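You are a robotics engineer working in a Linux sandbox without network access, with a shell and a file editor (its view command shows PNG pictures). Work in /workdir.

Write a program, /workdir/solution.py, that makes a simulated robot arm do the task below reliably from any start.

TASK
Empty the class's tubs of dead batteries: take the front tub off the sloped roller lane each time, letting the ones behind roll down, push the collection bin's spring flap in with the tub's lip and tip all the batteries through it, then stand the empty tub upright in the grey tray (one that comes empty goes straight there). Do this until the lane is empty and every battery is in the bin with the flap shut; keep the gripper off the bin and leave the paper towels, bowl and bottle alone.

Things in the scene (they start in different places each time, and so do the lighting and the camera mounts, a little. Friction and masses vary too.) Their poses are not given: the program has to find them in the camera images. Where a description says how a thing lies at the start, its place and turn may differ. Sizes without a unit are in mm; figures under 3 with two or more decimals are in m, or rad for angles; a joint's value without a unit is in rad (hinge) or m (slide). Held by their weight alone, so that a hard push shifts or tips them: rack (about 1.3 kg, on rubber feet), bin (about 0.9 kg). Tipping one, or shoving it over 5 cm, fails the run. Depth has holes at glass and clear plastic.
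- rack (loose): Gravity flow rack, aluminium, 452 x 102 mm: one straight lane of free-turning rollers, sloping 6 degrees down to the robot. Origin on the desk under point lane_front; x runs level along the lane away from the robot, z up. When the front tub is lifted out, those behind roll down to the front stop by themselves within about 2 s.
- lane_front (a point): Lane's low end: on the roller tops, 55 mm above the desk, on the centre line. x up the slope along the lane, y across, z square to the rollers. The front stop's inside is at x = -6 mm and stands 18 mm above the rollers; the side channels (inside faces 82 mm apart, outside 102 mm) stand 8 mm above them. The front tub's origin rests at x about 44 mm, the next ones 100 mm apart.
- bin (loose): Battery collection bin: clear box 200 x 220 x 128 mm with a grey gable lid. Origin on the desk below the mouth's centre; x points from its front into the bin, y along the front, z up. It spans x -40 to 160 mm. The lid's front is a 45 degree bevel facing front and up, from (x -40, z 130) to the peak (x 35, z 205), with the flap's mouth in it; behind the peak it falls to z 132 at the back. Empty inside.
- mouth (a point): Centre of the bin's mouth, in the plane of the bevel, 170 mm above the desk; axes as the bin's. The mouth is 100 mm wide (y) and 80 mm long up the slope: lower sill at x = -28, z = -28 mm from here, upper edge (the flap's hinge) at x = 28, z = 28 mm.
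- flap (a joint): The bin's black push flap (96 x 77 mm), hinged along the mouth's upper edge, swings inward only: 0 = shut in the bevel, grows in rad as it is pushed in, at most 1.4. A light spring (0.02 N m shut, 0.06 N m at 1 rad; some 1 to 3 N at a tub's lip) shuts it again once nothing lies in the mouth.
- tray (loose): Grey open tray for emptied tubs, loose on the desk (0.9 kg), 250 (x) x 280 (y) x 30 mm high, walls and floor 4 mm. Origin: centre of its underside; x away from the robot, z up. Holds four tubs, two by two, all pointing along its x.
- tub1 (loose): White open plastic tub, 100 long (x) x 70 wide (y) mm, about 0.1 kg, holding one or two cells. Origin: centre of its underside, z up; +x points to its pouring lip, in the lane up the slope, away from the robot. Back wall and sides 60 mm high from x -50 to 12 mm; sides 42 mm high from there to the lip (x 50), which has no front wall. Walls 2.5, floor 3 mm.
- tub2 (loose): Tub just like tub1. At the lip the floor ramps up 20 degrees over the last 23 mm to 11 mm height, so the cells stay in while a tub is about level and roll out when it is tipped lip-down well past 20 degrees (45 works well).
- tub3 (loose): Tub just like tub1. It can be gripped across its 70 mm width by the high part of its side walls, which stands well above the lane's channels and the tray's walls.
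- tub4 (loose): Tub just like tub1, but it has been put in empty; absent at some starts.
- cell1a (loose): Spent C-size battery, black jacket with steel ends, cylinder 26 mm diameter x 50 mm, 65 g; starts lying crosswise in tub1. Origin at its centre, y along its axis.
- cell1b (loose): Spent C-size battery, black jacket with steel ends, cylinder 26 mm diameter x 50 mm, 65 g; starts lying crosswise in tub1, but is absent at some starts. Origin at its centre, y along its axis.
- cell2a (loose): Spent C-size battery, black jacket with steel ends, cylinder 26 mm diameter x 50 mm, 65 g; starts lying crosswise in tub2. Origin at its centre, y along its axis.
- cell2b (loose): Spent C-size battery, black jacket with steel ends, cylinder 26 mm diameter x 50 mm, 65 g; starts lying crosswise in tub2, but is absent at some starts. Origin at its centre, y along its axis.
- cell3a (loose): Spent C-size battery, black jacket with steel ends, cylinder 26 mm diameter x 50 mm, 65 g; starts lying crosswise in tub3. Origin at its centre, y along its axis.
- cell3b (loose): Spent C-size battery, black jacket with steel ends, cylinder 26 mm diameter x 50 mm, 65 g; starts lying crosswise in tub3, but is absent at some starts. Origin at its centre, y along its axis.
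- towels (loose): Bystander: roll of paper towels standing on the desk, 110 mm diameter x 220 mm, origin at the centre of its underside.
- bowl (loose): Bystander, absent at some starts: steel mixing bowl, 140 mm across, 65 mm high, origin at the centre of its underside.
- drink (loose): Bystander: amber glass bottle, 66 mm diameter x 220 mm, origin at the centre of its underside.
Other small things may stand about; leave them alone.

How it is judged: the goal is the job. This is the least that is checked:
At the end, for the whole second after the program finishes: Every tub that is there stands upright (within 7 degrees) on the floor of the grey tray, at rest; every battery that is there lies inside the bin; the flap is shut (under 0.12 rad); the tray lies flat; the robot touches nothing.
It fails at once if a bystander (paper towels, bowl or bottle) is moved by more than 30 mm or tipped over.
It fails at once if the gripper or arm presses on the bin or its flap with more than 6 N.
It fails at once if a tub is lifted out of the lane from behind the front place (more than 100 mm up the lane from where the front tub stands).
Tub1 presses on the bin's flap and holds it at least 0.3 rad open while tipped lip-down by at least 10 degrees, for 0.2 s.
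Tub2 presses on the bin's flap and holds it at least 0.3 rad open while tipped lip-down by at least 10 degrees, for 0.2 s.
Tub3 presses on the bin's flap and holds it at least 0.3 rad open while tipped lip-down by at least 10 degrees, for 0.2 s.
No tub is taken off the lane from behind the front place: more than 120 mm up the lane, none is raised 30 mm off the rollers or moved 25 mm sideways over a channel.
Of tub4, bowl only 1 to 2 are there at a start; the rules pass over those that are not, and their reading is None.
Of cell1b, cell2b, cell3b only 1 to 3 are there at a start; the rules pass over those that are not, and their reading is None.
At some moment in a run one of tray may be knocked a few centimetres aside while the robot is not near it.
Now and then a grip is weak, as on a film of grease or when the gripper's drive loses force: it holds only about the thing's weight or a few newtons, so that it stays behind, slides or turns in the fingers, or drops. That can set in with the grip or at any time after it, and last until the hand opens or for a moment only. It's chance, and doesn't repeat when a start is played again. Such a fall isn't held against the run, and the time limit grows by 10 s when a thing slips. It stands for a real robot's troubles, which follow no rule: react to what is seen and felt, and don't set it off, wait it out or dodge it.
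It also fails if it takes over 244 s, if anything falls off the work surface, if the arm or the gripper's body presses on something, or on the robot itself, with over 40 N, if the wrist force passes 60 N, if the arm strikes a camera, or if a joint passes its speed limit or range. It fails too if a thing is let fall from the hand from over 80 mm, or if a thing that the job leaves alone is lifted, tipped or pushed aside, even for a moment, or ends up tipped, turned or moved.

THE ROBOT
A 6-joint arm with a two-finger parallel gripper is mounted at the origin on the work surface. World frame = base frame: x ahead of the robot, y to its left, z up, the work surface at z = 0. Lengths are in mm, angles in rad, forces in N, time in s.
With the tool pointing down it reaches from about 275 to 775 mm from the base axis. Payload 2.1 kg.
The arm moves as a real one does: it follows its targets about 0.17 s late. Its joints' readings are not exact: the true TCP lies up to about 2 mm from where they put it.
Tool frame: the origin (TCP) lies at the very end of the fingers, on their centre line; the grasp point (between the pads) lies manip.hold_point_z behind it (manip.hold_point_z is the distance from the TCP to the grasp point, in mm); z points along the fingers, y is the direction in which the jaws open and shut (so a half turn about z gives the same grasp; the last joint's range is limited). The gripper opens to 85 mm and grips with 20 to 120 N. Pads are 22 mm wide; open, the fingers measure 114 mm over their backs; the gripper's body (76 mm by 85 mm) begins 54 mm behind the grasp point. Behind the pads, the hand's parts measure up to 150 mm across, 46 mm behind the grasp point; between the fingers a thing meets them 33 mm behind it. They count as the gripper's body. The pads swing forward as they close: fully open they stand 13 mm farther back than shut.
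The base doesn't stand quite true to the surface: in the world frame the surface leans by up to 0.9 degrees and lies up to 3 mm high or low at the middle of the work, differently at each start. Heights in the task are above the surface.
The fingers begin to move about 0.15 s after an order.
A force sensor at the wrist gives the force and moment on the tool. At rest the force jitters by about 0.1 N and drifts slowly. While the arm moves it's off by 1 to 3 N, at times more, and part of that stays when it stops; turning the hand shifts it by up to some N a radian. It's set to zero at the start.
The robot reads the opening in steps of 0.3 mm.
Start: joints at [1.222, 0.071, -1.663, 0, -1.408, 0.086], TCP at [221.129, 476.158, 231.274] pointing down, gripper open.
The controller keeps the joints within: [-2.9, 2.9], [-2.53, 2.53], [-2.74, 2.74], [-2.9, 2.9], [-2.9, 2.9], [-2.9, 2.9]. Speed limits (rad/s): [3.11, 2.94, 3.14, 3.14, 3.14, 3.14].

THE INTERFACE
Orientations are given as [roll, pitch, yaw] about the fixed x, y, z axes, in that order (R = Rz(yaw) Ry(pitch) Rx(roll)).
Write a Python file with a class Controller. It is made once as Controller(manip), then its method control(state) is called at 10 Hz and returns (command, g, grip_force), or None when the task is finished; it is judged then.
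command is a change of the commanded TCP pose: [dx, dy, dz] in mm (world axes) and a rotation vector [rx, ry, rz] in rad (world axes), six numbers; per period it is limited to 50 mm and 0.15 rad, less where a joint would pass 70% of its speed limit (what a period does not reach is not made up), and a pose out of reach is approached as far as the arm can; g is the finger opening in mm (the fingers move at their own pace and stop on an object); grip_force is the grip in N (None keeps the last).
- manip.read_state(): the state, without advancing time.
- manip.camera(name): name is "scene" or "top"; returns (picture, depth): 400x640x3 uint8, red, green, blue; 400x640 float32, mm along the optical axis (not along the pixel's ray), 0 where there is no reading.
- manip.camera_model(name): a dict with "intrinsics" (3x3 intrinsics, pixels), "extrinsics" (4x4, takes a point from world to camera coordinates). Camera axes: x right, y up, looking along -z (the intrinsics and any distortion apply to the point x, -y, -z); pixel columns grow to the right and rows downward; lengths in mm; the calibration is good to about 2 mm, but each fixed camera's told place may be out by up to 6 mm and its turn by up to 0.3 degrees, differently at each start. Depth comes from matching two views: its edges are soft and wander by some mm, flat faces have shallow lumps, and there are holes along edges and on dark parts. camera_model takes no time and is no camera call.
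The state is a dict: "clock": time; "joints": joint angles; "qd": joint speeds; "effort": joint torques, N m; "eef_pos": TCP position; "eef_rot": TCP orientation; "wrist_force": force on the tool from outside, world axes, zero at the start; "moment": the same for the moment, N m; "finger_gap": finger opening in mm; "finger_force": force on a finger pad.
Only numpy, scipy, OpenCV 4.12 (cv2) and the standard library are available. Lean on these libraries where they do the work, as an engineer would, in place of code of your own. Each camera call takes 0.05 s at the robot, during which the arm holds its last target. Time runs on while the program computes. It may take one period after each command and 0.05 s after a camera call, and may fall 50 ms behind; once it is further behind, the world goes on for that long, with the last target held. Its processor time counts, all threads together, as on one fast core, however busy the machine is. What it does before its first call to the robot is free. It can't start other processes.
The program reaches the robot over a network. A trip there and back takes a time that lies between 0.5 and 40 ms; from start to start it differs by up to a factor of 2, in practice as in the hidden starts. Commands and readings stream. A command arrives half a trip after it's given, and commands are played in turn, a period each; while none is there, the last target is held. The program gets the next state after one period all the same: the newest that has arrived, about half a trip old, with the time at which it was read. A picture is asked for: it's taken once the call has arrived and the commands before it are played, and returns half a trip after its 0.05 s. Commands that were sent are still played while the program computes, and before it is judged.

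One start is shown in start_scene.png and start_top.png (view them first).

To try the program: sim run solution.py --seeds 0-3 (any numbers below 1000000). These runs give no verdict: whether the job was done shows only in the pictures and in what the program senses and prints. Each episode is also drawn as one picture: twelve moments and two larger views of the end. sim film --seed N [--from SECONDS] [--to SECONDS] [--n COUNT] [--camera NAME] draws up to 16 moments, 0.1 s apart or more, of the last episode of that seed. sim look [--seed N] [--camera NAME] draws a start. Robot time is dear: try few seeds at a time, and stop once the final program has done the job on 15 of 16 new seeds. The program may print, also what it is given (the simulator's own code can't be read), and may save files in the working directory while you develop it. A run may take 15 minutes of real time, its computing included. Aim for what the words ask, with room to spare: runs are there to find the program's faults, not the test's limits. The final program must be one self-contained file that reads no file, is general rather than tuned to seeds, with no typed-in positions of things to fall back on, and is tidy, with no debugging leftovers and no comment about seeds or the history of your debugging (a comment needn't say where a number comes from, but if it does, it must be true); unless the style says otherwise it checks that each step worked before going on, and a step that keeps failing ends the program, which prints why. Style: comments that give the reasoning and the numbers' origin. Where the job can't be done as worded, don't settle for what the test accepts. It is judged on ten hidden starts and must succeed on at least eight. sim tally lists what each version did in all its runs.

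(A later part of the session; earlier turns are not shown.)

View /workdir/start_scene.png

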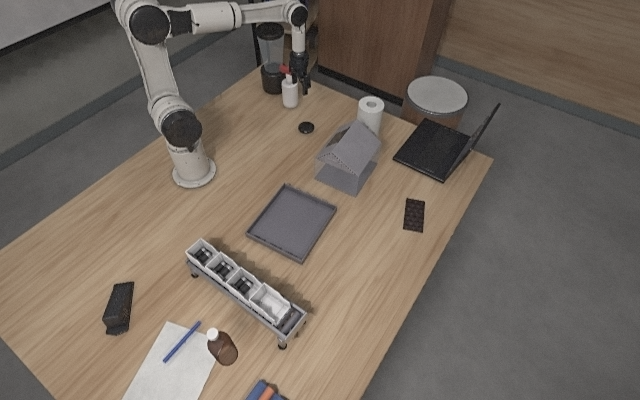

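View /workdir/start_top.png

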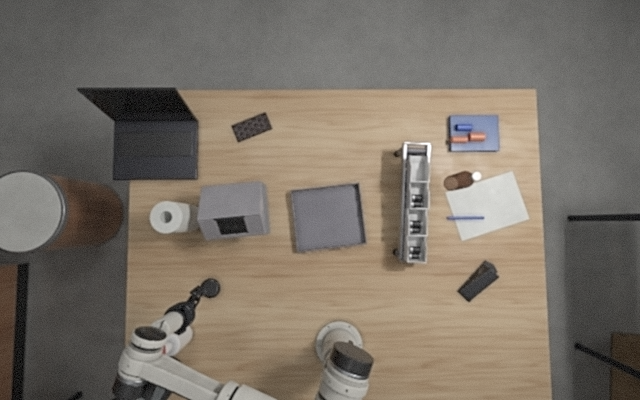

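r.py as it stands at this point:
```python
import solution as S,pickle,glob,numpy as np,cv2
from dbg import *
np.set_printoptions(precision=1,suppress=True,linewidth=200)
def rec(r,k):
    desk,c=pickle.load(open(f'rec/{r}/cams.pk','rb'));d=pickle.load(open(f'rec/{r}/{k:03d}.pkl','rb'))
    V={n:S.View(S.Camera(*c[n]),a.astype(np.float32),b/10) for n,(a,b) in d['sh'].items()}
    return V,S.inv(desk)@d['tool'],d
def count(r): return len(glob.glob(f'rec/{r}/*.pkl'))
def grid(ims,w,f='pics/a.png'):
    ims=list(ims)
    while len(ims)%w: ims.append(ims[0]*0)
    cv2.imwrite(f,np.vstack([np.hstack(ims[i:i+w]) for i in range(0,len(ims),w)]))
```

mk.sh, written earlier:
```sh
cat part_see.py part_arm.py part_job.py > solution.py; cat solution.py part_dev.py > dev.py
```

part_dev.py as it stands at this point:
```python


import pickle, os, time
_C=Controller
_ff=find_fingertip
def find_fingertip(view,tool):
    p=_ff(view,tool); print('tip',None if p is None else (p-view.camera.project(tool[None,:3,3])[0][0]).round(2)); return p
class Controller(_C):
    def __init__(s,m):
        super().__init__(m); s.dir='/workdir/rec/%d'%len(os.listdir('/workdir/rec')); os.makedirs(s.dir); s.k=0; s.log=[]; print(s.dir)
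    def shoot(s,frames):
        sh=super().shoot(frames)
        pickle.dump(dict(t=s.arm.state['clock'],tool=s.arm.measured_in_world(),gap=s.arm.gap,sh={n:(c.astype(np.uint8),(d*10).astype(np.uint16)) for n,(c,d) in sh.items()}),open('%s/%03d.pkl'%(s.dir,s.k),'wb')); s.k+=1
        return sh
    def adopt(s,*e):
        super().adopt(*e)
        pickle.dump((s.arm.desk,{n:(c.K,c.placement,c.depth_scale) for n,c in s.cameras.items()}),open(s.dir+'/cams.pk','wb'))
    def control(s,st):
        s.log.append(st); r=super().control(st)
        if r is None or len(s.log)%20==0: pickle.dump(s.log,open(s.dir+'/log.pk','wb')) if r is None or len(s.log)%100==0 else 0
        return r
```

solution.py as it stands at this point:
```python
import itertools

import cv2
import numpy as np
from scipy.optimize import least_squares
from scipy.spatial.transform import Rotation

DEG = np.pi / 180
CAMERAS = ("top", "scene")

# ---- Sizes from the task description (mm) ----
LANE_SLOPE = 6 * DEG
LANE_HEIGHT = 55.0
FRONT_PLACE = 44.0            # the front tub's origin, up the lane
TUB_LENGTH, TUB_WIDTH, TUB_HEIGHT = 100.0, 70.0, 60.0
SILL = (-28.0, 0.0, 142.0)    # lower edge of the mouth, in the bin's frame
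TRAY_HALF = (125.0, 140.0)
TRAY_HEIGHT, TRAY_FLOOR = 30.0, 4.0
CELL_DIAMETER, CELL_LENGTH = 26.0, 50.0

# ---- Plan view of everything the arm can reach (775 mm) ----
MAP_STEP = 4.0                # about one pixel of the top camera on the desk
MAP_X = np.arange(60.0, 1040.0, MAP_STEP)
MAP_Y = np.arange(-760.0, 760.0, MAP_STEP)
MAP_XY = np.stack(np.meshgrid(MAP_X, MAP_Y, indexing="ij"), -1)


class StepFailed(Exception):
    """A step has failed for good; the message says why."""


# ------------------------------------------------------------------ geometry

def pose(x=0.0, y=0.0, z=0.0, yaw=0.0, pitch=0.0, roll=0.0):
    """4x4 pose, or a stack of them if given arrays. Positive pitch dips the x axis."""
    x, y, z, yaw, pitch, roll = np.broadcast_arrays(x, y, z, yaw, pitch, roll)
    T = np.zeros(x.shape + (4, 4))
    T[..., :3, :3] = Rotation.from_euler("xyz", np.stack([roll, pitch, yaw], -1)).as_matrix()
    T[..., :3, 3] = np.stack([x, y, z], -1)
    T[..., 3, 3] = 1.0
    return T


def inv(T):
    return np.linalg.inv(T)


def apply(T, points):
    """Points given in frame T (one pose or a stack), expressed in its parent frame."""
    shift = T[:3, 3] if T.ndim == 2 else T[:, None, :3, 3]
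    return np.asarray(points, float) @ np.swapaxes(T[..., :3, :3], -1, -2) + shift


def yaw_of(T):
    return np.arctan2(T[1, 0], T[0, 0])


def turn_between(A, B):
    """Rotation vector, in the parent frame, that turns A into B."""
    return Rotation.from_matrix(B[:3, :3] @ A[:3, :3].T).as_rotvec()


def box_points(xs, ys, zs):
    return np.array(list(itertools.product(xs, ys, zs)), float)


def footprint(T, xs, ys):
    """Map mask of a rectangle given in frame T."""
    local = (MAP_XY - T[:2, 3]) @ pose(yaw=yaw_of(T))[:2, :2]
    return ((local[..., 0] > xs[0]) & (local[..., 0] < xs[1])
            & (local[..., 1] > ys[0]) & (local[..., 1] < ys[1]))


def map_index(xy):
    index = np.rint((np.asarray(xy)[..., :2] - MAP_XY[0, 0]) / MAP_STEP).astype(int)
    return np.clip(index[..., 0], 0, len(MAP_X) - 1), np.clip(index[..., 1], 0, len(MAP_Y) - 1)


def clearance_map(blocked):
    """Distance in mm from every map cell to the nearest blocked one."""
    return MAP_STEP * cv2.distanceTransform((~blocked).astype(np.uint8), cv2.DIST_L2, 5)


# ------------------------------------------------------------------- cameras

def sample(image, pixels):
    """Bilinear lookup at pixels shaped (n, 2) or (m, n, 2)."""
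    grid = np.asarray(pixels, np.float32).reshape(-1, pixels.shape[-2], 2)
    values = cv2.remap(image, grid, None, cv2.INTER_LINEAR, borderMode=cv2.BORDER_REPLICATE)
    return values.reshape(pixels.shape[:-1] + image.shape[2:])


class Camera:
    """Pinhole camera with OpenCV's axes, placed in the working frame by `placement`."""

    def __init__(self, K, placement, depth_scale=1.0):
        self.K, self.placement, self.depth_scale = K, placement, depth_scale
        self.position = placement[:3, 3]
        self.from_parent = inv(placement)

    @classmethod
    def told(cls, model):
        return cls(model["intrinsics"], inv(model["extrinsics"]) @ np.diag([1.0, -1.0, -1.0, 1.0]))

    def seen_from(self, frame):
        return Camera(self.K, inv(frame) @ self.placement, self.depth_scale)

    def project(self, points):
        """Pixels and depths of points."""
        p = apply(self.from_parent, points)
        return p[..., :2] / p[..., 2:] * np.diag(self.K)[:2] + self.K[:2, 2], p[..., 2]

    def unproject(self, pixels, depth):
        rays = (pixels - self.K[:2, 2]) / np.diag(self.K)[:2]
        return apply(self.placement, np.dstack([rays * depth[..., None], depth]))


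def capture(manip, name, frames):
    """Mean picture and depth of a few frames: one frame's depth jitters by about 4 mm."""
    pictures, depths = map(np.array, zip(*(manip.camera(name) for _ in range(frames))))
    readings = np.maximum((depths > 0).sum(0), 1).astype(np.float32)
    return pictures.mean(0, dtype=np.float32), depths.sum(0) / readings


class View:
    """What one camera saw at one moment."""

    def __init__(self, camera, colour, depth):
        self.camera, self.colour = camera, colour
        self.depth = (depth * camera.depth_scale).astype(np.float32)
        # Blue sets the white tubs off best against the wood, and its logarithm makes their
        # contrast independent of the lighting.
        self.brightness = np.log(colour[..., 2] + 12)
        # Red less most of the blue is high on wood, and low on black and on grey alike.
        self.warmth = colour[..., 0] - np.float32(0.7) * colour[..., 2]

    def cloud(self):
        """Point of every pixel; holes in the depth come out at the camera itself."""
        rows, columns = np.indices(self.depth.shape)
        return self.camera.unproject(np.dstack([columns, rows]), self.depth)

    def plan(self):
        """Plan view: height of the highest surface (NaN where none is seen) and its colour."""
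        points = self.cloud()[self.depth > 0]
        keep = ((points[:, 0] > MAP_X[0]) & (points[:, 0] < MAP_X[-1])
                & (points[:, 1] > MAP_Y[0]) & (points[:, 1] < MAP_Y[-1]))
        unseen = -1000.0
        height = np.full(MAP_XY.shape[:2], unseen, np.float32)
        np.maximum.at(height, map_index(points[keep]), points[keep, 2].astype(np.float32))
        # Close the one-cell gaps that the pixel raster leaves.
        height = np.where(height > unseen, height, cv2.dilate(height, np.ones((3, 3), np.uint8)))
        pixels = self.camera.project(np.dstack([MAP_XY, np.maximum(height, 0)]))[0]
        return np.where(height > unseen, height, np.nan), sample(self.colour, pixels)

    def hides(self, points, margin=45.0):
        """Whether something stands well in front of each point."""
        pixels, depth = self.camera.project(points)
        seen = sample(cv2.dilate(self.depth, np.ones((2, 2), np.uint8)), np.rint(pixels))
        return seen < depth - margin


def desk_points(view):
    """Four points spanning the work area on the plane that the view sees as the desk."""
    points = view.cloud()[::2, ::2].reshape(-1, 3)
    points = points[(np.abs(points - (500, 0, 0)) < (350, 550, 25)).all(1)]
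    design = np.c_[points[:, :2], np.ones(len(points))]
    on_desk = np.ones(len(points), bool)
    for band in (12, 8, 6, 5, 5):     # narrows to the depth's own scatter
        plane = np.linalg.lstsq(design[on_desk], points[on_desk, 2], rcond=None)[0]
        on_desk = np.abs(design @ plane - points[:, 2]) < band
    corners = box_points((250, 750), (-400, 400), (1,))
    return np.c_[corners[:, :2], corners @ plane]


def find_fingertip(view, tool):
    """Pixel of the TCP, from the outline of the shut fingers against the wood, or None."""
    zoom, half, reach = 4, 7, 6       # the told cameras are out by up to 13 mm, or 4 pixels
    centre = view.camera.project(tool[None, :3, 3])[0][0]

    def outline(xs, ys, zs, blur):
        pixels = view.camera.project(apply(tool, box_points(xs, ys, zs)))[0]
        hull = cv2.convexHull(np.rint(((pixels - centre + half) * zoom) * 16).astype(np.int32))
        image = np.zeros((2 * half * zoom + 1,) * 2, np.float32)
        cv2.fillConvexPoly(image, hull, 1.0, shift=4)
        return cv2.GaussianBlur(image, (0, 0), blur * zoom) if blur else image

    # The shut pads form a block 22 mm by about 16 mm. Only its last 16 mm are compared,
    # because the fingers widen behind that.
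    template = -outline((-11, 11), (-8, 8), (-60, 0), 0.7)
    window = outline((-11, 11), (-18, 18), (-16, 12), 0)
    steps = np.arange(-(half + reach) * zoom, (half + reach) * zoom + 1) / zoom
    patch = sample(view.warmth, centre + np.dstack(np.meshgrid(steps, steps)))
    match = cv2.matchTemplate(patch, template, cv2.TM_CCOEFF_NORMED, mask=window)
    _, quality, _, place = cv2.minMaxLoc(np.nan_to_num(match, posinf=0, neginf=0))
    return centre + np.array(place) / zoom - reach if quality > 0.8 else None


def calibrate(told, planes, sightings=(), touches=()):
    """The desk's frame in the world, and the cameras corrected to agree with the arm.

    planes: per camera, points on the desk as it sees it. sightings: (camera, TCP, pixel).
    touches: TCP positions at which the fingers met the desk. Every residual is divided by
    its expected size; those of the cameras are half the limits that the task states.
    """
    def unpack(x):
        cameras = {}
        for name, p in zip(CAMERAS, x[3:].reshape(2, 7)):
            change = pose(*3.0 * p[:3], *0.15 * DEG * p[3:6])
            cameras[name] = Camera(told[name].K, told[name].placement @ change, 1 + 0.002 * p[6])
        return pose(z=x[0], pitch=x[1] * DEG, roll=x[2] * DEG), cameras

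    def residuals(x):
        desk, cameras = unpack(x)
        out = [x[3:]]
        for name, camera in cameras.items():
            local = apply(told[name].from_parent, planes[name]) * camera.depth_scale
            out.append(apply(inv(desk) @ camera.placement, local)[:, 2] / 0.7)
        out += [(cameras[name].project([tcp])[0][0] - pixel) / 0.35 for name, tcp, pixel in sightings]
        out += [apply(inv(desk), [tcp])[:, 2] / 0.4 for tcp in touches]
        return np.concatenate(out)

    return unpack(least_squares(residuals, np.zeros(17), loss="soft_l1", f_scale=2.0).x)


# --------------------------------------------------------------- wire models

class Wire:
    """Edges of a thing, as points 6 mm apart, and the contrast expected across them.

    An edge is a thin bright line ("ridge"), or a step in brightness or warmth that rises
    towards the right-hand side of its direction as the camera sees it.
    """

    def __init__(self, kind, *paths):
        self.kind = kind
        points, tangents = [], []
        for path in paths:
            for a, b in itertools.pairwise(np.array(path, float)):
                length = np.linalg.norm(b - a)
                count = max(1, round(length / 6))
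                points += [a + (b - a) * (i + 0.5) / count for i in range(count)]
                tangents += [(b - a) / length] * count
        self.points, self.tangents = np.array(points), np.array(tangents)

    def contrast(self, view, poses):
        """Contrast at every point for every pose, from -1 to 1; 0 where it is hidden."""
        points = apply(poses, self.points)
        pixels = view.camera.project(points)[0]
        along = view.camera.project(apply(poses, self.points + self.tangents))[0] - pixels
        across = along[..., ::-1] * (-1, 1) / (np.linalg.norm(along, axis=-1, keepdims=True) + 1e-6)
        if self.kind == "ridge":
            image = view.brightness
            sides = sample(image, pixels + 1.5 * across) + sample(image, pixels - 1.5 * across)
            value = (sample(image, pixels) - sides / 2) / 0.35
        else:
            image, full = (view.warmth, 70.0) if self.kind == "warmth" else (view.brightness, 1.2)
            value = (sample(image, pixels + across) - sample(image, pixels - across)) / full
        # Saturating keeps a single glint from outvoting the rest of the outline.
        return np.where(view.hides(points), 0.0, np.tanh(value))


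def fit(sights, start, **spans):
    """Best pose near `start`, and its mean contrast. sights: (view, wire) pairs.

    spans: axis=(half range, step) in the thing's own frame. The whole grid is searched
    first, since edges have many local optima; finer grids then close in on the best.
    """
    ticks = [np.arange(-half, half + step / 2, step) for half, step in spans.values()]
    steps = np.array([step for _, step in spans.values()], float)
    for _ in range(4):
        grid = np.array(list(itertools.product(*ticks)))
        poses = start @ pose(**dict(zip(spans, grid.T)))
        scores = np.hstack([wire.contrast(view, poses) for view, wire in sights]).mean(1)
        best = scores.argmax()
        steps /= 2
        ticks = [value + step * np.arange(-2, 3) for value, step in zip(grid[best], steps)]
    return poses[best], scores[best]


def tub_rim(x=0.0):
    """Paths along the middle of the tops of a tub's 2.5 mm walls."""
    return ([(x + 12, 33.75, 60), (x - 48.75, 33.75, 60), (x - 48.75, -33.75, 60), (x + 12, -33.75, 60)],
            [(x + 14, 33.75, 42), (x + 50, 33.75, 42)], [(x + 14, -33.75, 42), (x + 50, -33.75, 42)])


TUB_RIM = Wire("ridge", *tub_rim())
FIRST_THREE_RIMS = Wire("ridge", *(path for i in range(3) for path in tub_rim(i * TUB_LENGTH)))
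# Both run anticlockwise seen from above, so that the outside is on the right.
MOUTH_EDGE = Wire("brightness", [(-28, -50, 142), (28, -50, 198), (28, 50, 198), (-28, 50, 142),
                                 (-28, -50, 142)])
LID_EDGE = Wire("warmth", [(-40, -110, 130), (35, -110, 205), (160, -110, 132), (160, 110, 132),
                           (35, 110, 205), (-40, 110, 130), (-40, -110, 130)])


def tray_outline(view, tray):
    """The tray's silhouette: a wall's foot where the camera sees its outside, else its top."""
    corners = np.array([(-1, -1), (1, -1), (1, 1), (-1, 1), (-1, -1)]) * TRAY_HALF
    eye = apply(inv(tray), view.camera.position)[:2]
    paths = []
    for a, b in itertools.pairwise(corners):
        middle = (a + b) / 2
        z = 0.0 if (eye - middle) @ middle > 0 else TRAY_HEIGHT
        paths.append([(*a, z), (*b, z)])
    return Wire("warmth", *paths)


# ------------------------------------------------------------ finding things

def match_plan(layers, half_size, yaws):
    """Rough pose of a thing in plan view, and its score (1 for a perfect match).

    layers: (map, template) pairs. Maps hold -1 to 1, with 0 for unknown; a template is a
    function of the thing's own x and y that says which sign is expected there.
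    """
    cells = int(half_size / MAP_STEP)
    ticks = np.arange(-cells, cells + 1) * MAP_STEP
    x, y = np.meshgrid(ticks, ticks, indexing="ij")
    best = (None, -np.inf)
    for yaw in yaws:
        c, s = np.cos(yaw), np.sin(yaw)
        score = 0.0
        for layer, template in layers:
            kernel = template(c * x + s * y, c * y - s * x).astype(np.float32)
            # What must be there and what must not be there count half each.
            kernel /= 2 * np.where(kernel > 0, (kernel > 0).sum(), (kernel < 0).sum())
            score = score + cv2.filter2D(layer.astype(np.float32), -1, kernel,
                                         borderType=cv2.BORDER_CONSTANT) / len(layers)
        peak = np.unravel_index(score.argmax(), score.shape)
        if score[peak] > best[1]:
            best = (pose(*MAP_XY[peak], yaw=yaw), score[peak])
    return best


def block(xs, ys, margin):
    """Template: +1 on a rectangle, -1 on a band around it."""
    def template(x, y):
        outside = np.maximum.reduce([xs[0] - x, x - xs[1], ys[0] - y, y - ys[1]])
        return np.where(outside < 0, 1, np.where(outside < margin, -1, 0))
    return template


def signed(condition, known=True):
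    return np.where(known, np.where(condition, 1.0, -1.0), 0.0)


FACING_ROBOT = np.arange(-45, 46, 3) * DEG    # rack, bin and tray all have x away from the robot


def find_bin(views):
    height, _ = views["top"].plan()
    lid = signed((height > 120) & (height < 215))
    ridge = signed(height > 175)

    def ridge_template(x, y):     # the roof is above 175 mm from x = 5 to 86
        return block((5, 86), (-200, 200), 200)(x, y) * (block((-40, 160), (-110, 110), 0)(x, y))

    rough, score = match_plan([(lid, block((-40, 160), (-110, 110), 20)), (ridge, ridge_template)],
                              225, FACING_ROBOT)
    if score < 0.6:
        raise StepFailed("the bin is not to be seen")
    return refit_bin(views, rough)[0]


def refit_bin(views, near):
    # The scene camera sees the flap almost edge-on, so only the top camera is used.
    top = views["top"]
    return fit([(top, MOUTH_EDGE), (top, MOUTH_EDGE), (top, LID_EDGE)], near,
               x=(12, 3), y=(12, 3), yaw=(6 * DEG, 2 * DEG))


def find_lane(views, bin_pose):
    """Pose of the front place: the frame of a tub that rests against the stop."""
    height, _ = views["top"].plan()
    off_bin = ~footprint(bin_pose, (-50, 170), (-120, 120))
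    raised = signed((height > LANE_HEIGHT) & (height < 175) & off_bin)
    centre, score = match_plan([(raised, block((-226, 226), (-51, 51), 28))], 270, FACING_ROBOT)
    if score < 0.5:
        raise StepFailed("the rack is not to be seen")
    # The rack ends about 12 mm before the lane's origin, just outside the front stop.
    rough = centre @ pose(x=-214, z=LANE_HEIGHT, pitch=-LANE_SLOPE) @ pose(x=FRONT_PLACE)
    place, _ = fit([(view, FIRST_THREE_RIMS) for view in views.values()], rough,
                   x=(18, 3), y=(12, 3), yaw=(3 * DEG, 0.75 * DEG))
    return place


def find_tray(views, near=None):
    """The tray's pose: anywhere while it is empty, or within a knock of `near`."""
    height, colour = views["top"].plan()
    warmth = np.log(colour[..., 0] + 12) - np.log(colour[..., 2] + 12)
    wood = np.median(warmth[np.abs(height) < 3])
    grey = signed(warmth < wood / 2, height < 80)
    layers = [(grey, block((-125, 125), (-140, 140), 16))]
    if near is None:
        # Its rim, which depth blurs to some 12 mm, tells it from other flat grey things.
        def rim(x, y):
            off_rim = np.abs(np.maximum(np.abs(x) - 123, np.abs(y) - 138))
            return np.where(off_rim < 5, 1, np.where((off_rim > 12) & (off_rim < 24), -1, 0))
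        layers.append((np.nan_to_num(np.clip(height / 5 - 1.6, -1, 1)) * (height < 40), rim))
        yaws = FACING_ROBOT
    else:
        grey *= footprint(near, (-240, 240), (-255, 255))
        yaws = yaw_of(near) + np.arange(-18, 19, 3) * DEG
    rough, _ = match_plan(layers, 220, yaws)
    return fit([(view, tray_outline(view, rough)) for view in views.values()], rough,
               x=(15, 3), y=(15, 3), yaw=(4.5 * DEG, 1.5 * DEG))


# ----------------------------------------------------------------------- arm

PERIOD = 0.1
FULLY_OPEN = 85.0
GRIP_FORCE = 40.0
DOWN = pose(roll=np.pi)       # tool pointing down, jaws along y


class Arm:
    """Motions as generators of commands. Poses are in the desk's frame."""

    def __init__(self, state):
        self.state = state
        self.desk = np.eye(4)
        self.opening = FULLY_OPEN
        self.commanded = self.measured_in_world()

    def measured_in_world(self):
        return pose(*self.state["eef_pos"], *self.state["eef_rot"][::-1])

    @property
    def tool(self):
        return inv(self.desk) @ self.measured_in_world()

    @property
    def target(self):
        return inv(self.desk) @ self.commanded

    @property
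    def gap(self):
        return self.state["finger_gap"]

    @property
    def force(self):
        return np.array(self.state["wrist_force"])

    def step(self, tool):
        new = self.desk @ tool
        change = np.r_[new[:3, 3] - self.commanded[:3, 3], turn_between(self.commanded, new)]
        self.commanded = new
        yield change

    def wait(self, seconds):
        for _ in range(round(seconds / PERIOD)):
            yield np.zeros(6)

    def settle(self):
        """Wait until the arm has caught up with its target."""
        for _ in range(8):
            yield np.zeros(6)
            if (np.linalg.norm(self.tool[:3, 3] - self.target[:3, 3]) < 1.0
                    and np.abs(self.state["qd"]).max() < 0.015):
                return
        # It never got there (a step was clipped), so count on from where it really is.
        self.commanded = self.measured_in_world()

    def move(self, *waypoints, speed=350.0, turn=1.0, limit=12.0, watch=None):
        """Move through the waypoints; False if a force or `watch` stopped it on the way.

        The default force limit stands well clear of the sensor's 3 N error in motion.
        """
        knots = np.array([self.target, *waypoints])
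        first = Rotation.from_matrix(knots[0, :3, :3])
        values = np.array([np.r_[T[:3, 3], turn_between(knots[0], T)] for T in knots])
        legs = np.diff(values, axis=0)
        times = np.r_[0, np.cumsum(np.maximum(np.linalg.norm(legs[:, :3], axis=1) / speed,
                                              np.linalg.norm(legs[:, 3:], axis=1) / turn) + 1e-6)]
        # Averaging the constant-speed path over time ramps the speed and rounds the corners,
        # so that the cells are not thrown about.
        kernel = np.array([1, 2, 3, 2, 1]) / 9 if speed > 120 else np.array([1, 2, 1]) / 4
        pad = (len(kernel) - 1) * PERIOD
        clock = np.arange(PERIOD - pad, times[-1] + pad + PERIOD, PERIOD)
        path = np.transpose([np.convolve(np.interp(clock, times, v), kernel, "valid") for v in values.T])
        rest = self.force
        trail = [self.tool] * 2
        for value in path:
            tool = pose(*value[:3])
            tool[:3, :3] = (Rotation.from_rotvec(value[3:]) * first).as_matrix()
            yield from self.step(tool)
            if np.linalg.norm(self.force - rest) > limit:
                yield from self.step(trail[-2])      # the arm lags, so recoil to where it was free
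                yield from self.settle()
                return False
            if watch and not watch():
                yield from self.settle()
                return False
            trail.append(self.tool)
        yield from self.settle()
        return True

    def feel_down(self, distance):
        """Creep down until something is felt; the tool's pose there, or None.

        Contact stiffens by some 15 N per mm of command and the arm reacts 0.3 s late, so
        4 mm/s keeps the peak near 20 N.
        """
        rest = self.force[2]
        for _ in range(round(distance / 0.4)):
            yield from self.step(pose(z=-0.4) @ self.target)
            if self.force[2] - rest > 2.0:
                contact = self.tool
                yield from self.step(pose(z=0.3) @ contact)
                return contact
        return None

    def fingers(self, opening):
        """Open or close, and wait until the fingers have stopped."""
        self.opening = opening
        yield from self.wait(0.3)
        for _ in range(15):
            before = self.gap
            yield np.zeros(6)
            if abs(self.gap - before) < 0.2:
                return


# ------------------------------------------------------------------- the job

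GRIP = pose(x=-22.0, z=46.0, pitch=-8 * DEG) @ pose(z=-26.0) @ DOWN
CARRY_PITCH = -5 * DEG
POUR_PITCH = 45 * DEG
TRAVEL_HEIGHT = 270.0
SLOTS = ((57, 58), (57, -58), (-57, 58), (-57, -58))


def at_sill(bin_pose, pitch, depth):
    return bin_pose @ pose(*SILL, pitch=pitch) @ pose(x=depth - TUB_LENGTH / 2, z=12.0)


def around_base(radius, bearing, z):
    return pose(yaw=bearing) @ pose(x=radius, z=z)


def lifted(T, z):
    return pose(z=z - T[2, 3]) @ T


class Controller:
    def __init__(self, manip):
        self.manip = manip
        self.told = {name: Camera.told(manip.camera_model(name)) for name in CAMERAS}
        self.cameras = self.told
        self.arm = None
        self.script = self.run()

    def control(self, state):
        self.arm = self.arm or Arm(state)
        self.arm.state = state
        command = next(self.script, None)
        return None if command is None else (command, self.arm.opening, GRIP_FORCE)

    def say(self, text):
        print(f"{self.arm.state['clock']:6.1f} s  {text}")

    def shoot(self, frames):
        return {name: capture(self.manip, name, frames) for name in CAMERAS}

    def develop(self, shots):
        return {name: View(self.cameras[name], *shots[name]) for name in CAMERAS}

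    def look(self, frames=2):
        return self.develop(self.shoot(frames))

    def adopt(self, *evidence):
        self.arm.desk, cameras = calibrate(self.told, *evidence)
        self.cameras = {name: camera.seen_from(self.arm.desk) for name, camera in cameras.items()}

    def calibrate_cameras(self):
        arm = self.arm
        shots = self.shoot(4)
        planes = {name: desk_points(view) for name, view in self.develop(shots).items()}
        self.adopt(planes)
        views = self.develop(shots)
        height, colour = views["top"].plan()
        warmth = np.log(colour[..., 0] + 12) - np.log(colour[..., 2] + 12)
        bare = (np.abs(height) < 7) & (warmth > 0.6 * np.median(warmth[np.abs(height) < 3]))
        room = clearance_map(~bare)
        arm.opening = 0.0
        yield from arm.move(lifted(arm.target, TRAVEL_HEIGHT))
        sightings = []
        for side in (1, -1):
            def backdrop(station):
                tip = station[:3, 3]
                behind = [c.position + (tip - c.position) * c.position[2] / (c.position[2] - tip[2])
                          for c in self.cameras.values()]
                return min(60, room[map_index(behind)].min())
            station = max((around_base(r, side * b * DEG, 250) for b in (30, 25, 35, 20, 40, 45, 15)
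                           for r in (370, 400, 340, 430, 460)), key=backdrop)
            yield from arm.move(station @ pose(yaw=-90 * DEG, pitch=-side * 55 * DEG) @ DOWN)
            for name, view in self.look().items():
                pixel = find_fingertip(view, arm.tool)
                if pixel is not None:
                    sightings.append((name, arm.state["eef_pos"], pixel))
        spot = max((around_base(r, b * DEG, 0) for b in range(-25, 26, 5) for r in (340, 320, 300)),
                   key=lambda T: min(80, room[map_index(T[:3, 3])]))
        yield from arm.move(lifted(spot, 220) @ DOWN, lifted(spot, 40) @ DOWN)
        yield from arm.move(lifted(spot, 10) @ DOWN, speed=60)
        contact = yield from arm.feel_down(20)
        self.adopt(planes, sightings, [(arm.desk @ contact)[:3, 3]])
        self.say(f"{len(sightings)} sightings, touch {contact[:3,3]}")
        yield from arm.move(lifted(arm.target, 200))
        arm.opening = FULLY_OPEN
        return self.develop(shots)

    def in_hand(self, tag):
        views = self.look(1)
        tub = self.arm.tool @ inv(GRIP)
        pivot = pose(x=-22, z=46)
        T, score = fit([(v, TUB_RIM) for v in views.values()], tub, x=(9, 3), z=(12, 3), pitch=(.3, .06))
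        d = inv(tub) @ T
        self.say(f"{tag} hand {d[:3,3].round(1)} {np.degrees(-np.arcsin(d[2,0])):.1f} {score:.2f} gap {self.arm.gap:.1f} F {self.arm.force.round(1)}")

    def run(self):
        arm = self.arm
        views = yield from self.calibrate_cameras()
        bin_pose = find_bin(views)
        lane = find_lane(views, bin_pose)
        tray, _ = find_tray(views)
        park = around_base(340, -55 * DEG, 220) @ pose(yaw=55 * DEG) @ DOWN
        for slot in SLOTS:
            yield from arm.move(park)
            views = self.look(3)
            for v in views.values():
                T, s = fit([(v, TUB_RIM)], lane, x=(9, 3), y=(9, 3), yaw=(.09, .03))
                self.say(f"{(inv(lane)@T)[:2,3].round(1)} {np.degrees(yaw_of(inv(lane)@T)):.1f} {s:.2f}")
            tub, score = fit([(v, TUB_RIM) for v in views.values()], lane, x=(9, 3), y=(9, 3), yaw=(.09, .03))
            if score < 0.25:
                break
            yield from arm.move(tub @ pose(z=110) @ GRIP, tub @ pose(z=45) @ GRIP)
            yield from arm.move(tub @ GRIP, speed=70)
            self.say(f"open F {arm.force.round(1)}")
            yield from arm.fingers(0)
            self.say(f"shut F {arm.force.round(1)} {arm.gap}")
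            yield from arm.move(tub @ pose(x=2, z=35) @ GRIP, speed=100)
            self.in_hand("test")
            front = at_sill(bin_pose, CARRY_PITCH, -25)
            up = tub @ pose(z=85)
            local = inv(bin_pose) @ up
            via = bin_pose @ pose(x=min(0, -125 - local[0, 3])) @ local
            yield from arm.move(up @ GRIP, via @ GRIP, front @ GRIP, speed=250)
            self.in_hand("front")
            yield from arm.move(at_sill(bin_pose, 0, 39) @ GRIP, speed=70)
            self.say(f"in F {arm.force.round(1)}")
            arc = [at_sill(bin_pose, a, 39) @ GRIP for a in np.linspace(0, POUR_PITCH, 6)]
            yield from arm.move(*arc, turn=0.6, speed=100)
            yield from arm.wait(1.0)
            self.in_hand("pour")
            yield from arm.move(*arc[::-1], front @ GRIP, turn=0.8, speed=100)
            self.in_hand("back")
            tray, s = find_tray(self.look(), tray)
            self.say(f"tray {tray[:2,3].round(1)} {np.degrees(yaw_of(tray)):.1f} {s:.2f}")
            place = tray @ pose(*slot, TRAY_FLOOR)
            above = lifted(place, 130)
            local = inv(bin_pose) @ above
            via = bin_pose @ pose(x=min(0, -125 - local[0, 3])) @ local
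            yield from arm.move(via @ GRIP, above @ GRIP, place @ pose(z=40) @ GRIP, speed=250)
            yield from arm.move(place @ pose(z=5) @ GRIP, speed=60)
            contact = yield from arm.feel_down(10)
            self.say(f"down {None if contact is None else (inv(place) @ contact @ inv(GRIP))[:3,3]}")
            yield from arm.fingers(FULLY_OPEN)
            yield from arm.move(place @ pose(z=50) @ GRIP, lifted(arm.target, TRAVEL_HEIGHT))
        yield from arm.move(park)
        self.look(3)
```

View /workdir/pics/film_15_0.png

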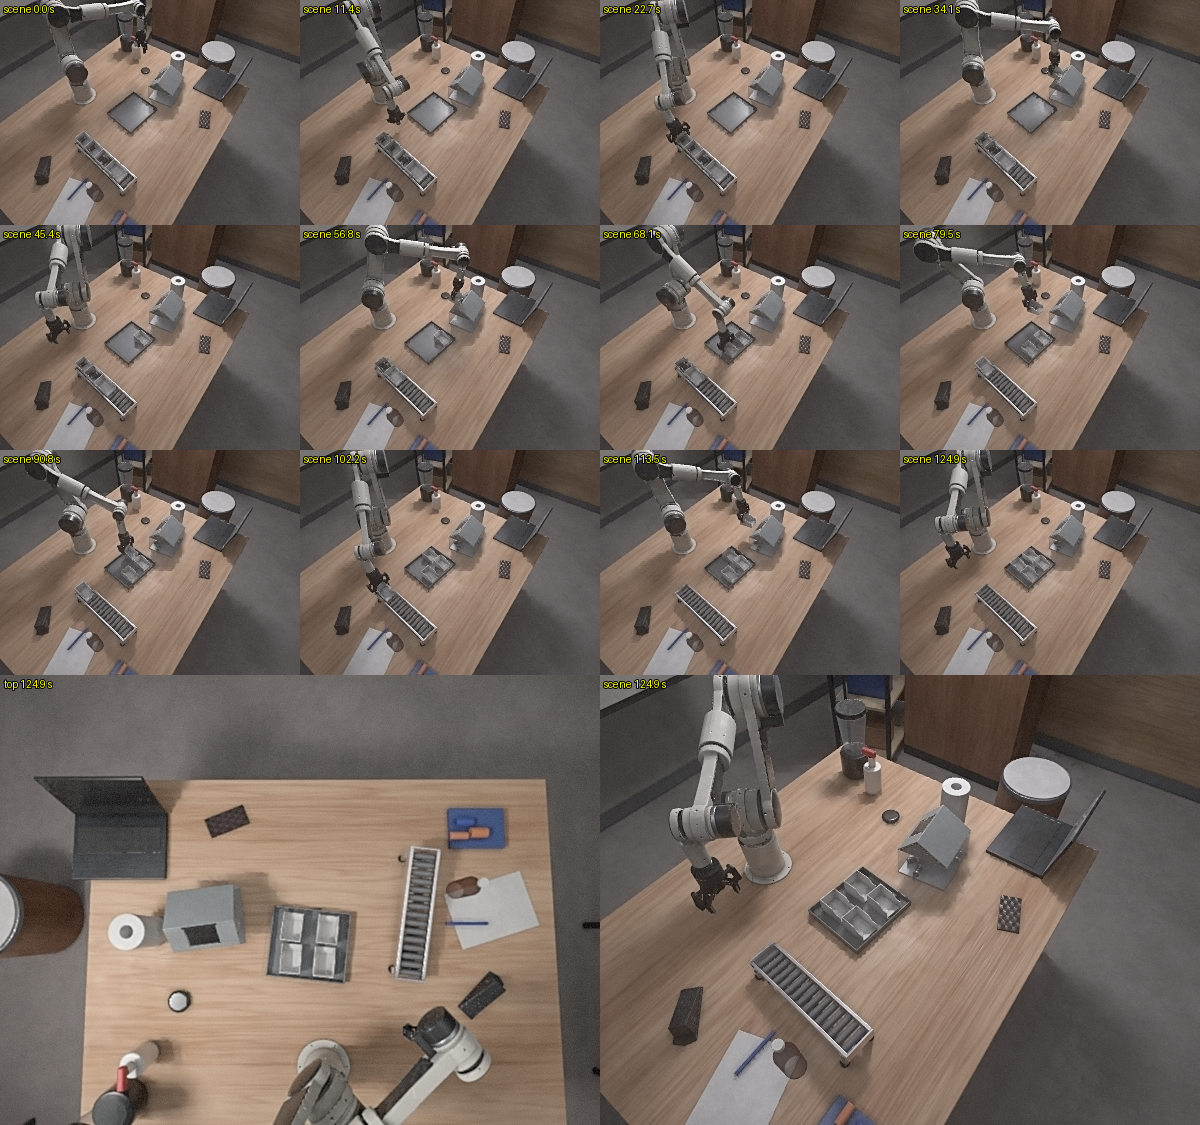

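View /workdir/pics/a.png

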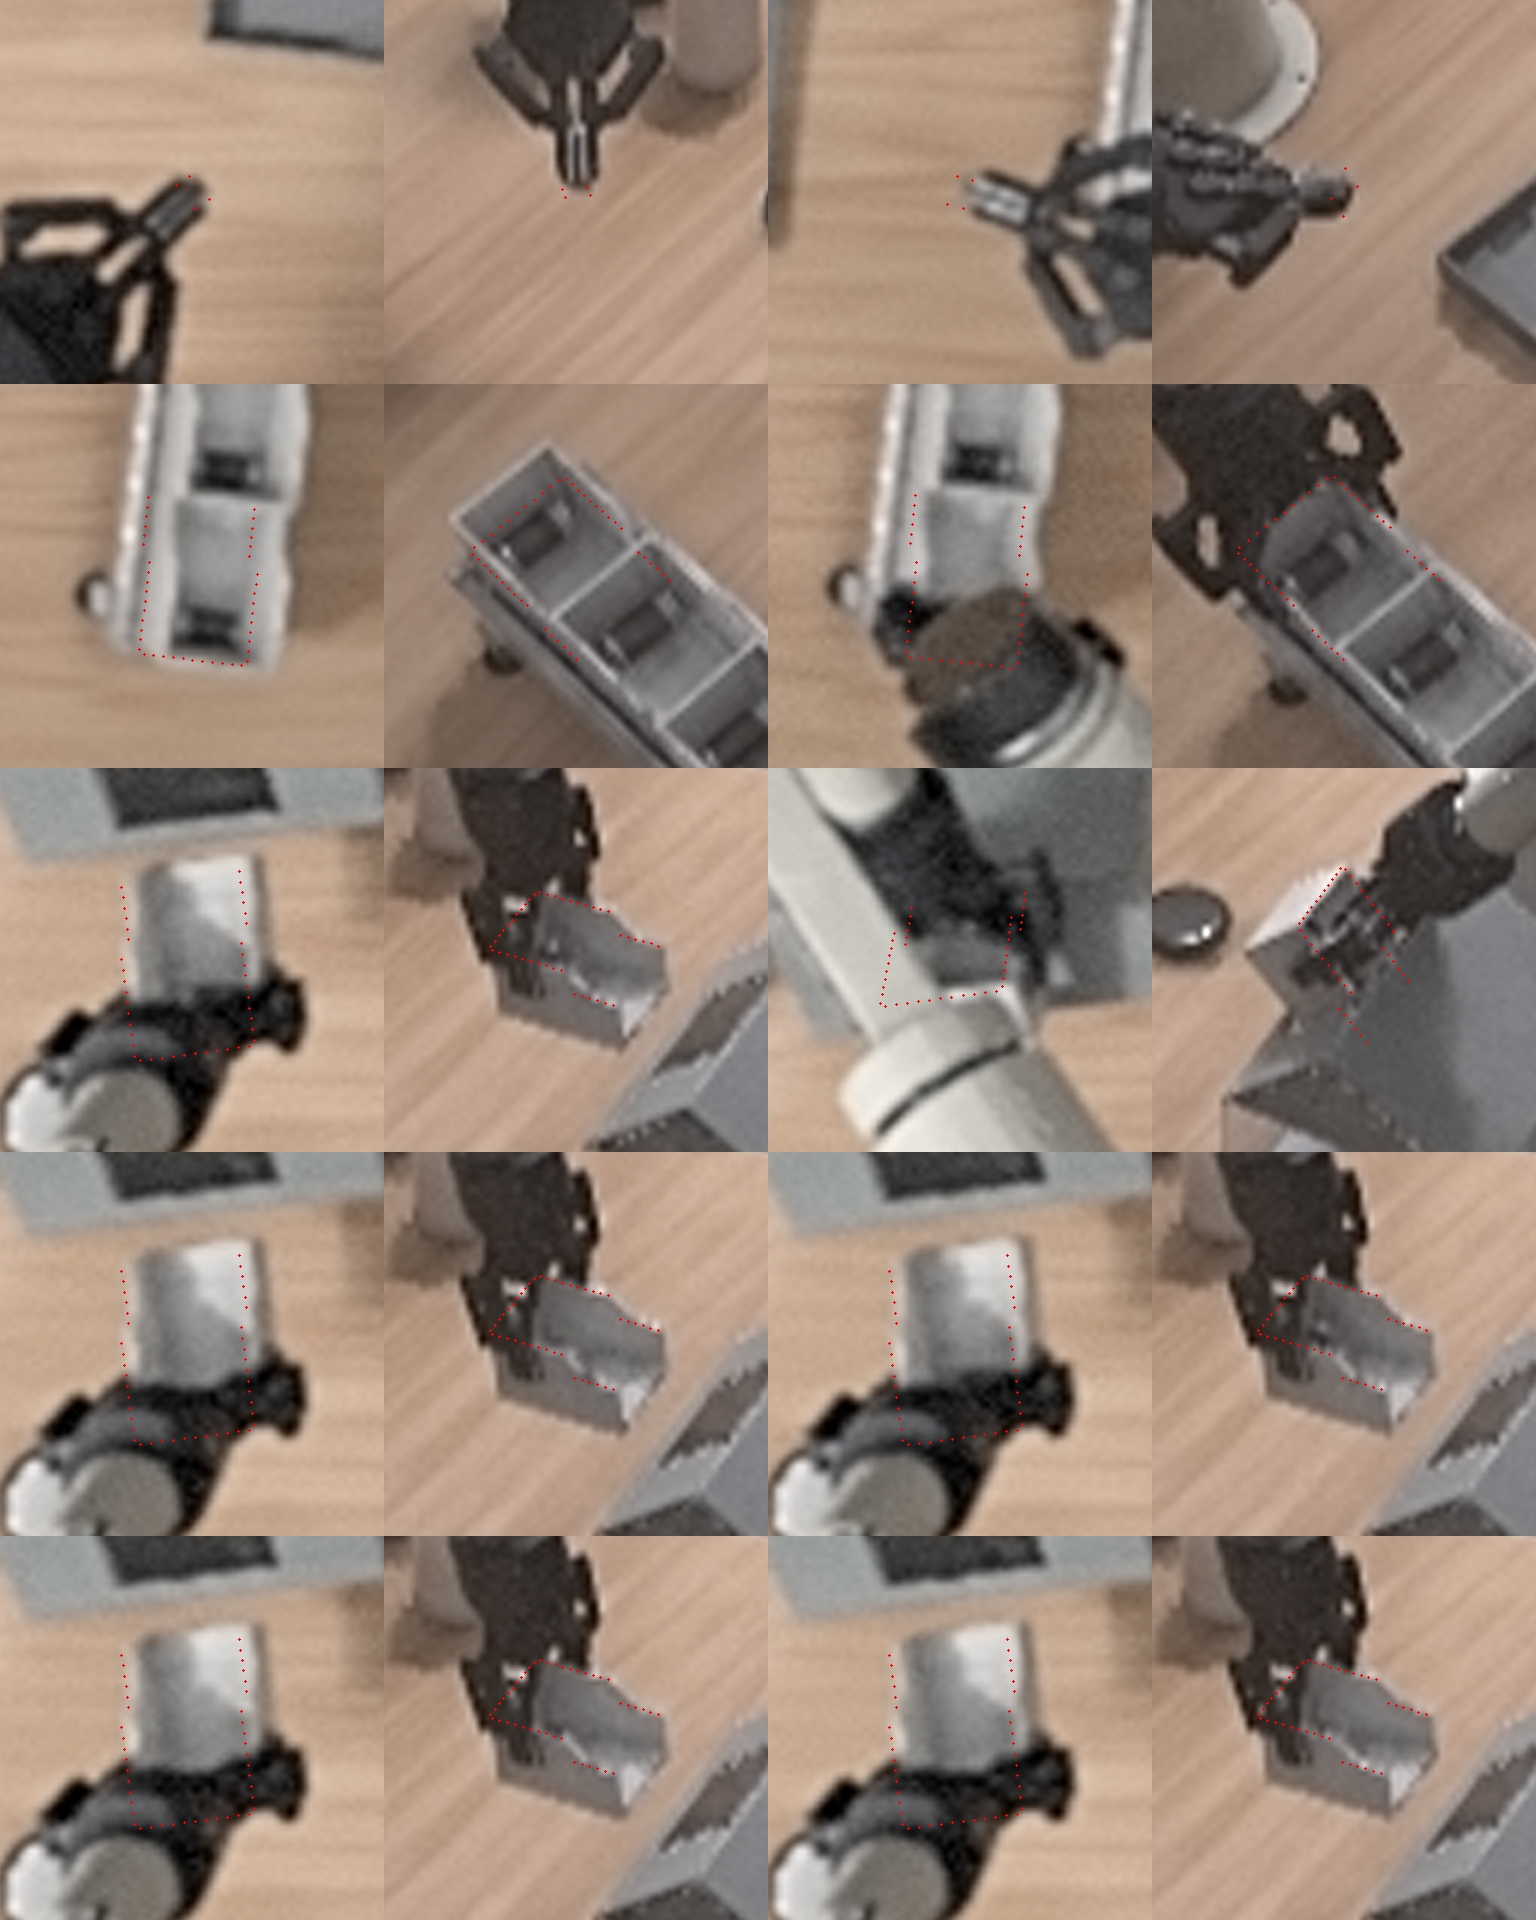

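```bash
cd /workdir; cat > v6.py <<'E'
from r import *
ims=[];im2=[]
for k in (1,2):
    V,tool,d=rec(0,k)
    for v in V.values():
        y,z=np.meshgrid(np.arange(-80,80,1/3),np.arange(-130,30,1/3))
        px=v.camera.project(S.apply(tool,np.dstack([0*y,y,z]).reshape(-1,3)).reshape(*y.shape,3))[0]
        c=S.sample(v.colour,px);w=np.clip((c[...,0]-c[...,2])*3,0,255)
        for L,a in((ims,c[...,::-1]),(im2,np.dstack([w]*3))):
            a=np.ascontiguousarray(a).astype(np.uint8)
            for i in range(0,480,30):
                for j in range(0,480,30): cv2.circle(a,(i,j),1,(0,0,255) if i==240 or j==390 else (255,255,0),-1)
            L.append(a)
        print(S.apply(S.inv(tool),v.camera.position))
grid(ims+im2,4)
E
python3 v6.py
```

View /workdir/pics/a.png

```text
[1025.1  -80.  -421.5]
[1410.7  -93.   338. ]
[-1023.4   -52.3  -424.1]
[-688.3 -789.  -689.9]
```

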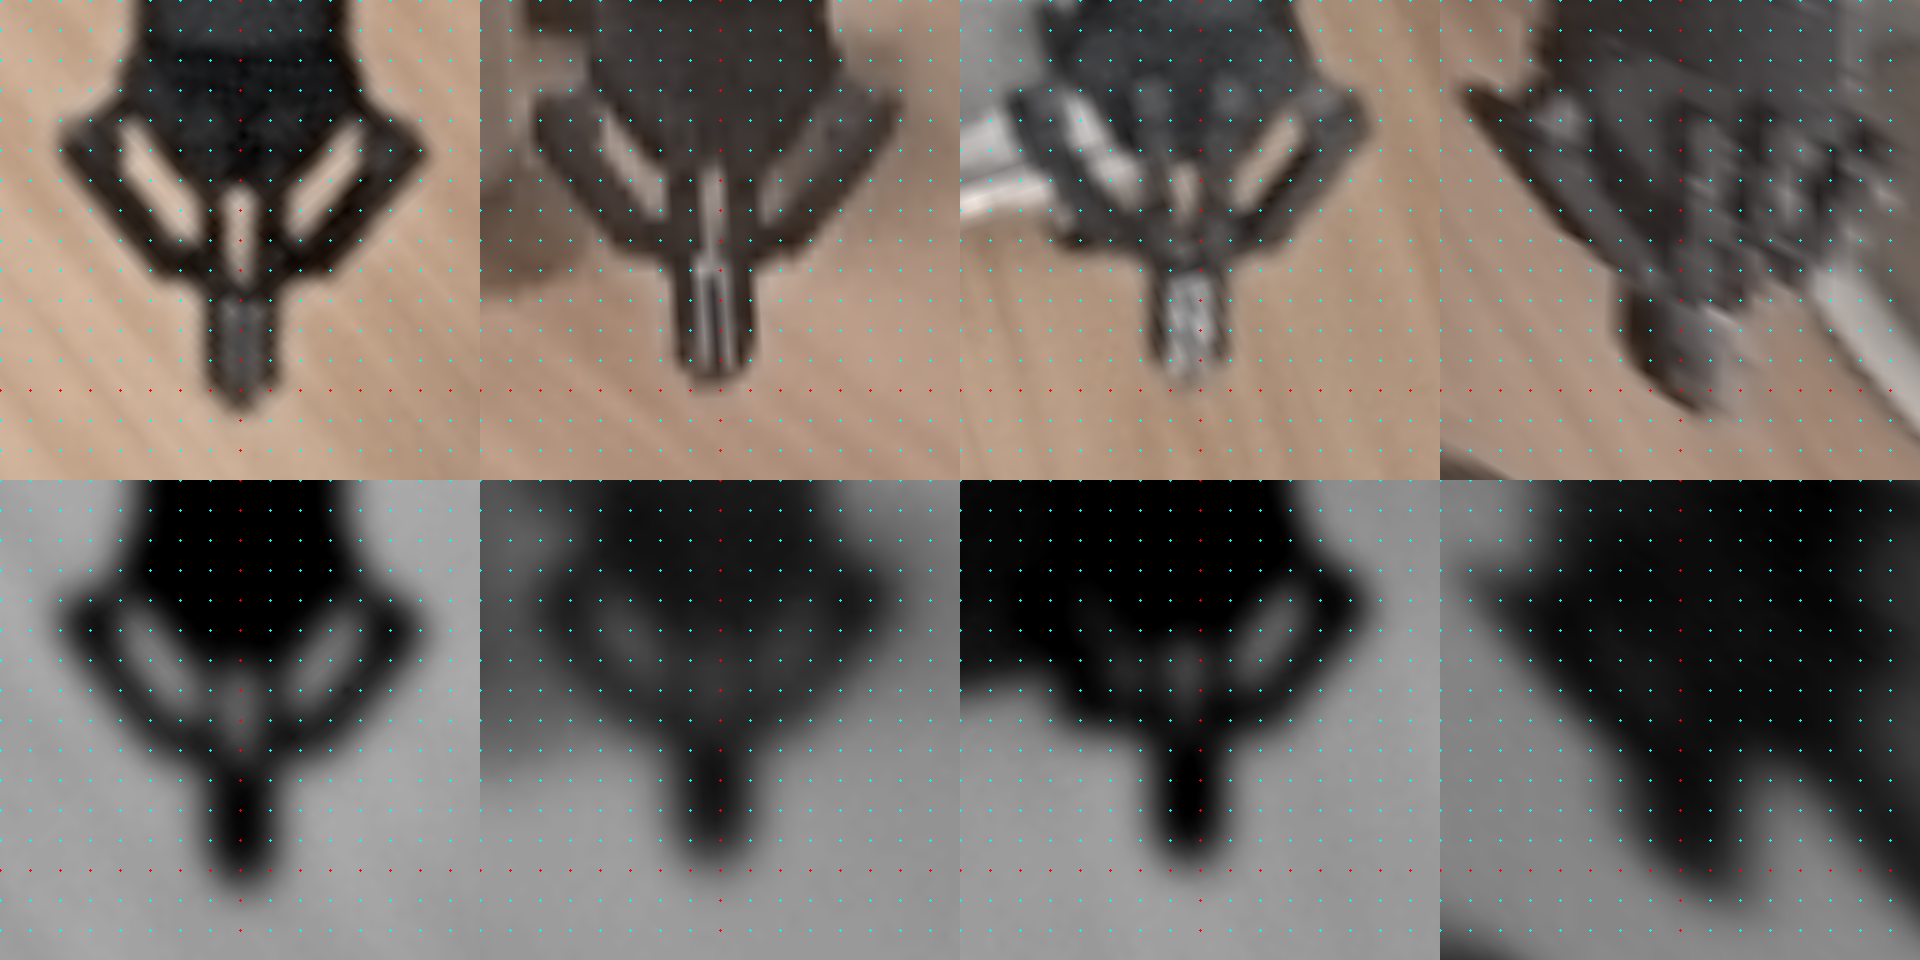

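```bash
cd /workdir; python3 - <<'E'
s=open('part_see.py').read()
a=s.index("def find_fingertip");b=s.index("def calibrate(")
s=s[:a]+'''def find_fingertip(view, tool):
    """Pixel of the TCP, from the outline of the shut fingers against the wood, or None."""
    zoom, half, reach = 4, 24, 6      # the told cameras are out by up to 13 mm, or 4 pixels
    centre = view.camera.project(tool[None, :3, 3])[0][0]

    def draw(*parts):
        """Silhouette of convex parts: (half thickness, [(half width, z), ...]) each."""
        image = np.zeros((2 * half * zoom + 1,) * 2, np.float32)
        for x, profile in parts:
            corners = np.vstack([box_points((-x, x), (-y, y), (z,)) for y, z in profile])
            pixels = (view.camera.project(apply(tool, corners))[0] - centre + half) * zoom
            cv2.fillConvexPoly(image, cv2.convexHull(np.rint(pixels * 16).astype(np.int32)), 1.0, shift=4)
        return image

    # Pads and links as measured in pictures of the gripper. Only the last 55 mm are compared.
    hand = draw((11, [(5, 0), (12, -10), (12, -60)]), (13, [(25, -46), (62, -85), (40, -110)]))
    template = -cv2.GaussianBlur(hand, (0, 0), 1.2 * zoom)
    window = draw((11, [(20, 12), (45, -55)]))
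    steps = np.arange(-(half + reach) * zoom, (half + reach) * zoom + 1) / zoom
    patch = sample(view.colour, centre + np.dstack(np.meshgrid(steps, steps)))
    # Red less blue is the same for the black fingers and for the glints on them.
    match = cv2.matchTemplate(patch[..., 0] - patch[..., 2], template, cv2.TM_CCOEFF_NORMED, mask=window)
    _, quality, _, place = cv2.minMaxLoc(np.nan_to_num(match, posinf=0, neginf=0))
    return centre + np.array(place) / zoom - reach if quality > 0.85 else None


'''+s[b:]
open('part_see.py','w').write(s)
s=open('part_arm.py').read()
s=s.replace("rest = self.force\n        trail","limit = max(limit, np.linalg.norm(self.force) + 4)    # a move may start under load\n        trail").replace("np.linalg.norm(self.force - rest) > limit","np.linalg.norm(self.force) > limit")
open('part_arm.py','w').write(s)
s=open('part_job.py').read()
s=s.replace("tip = station[:3, 3]","tip = apply(station, [0, 20 * side, 15])")
s=s.replace("return min(60, room","return min(80, room")
open('part_job.py','w').write(s)
s=open('part_dev.py').read()
s=s.replace("s.dir='/workdir/rec/%d'%len(os.listdir('/workdir/rec')); os.makedirs(s.dir); s.k=0; s.log=[]; print(s.dir)","""s.k=0; s.log=[]
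        for i in range(999):
            s.dir='/workdir/rec/%d'%i
            try: os.mkdir(s.dir); break
            except FileExistsError: pass
        print(s.dir)""")
open('part_dev.py','w').write(s)
E
sh mk.sh; cat > t2.py <<'E'
from r import *
import sys
src=open('solution.py').read().replace("    return centre + np.array(place)","    print('q',round(quality,3),end=' ')\n    return centre + np.array(place)")
G={};exec(src,G)
for r in sys.argv[1:]:
  for k in (1,2):
    V,tool,d=rec(r,k)
    for n,v in V.items():
        p=G['find_fingertip'](v,tool)
        if p is None: print(None);continue
        q=v.camera.project(S.apply(tool,[[0,0,0],[0,1,0],[0,0,1]]))[0]
        print(r,k,n,'y,z mm',np.linalg.solve((q[1:]-q[0]).T,p-q[0]))
E
python3 t2.py 0
```

```text
q 0.966 0 1 top y,z mm [-0.2  7. ]
q 0.956 0 1 scene y,z mm [-1.9  0.1]
q 0.948 0 2 top y,z mm [-4.6 -1.1]
q 0.923 0 2 scene y,z mm [-0.  1.]
```

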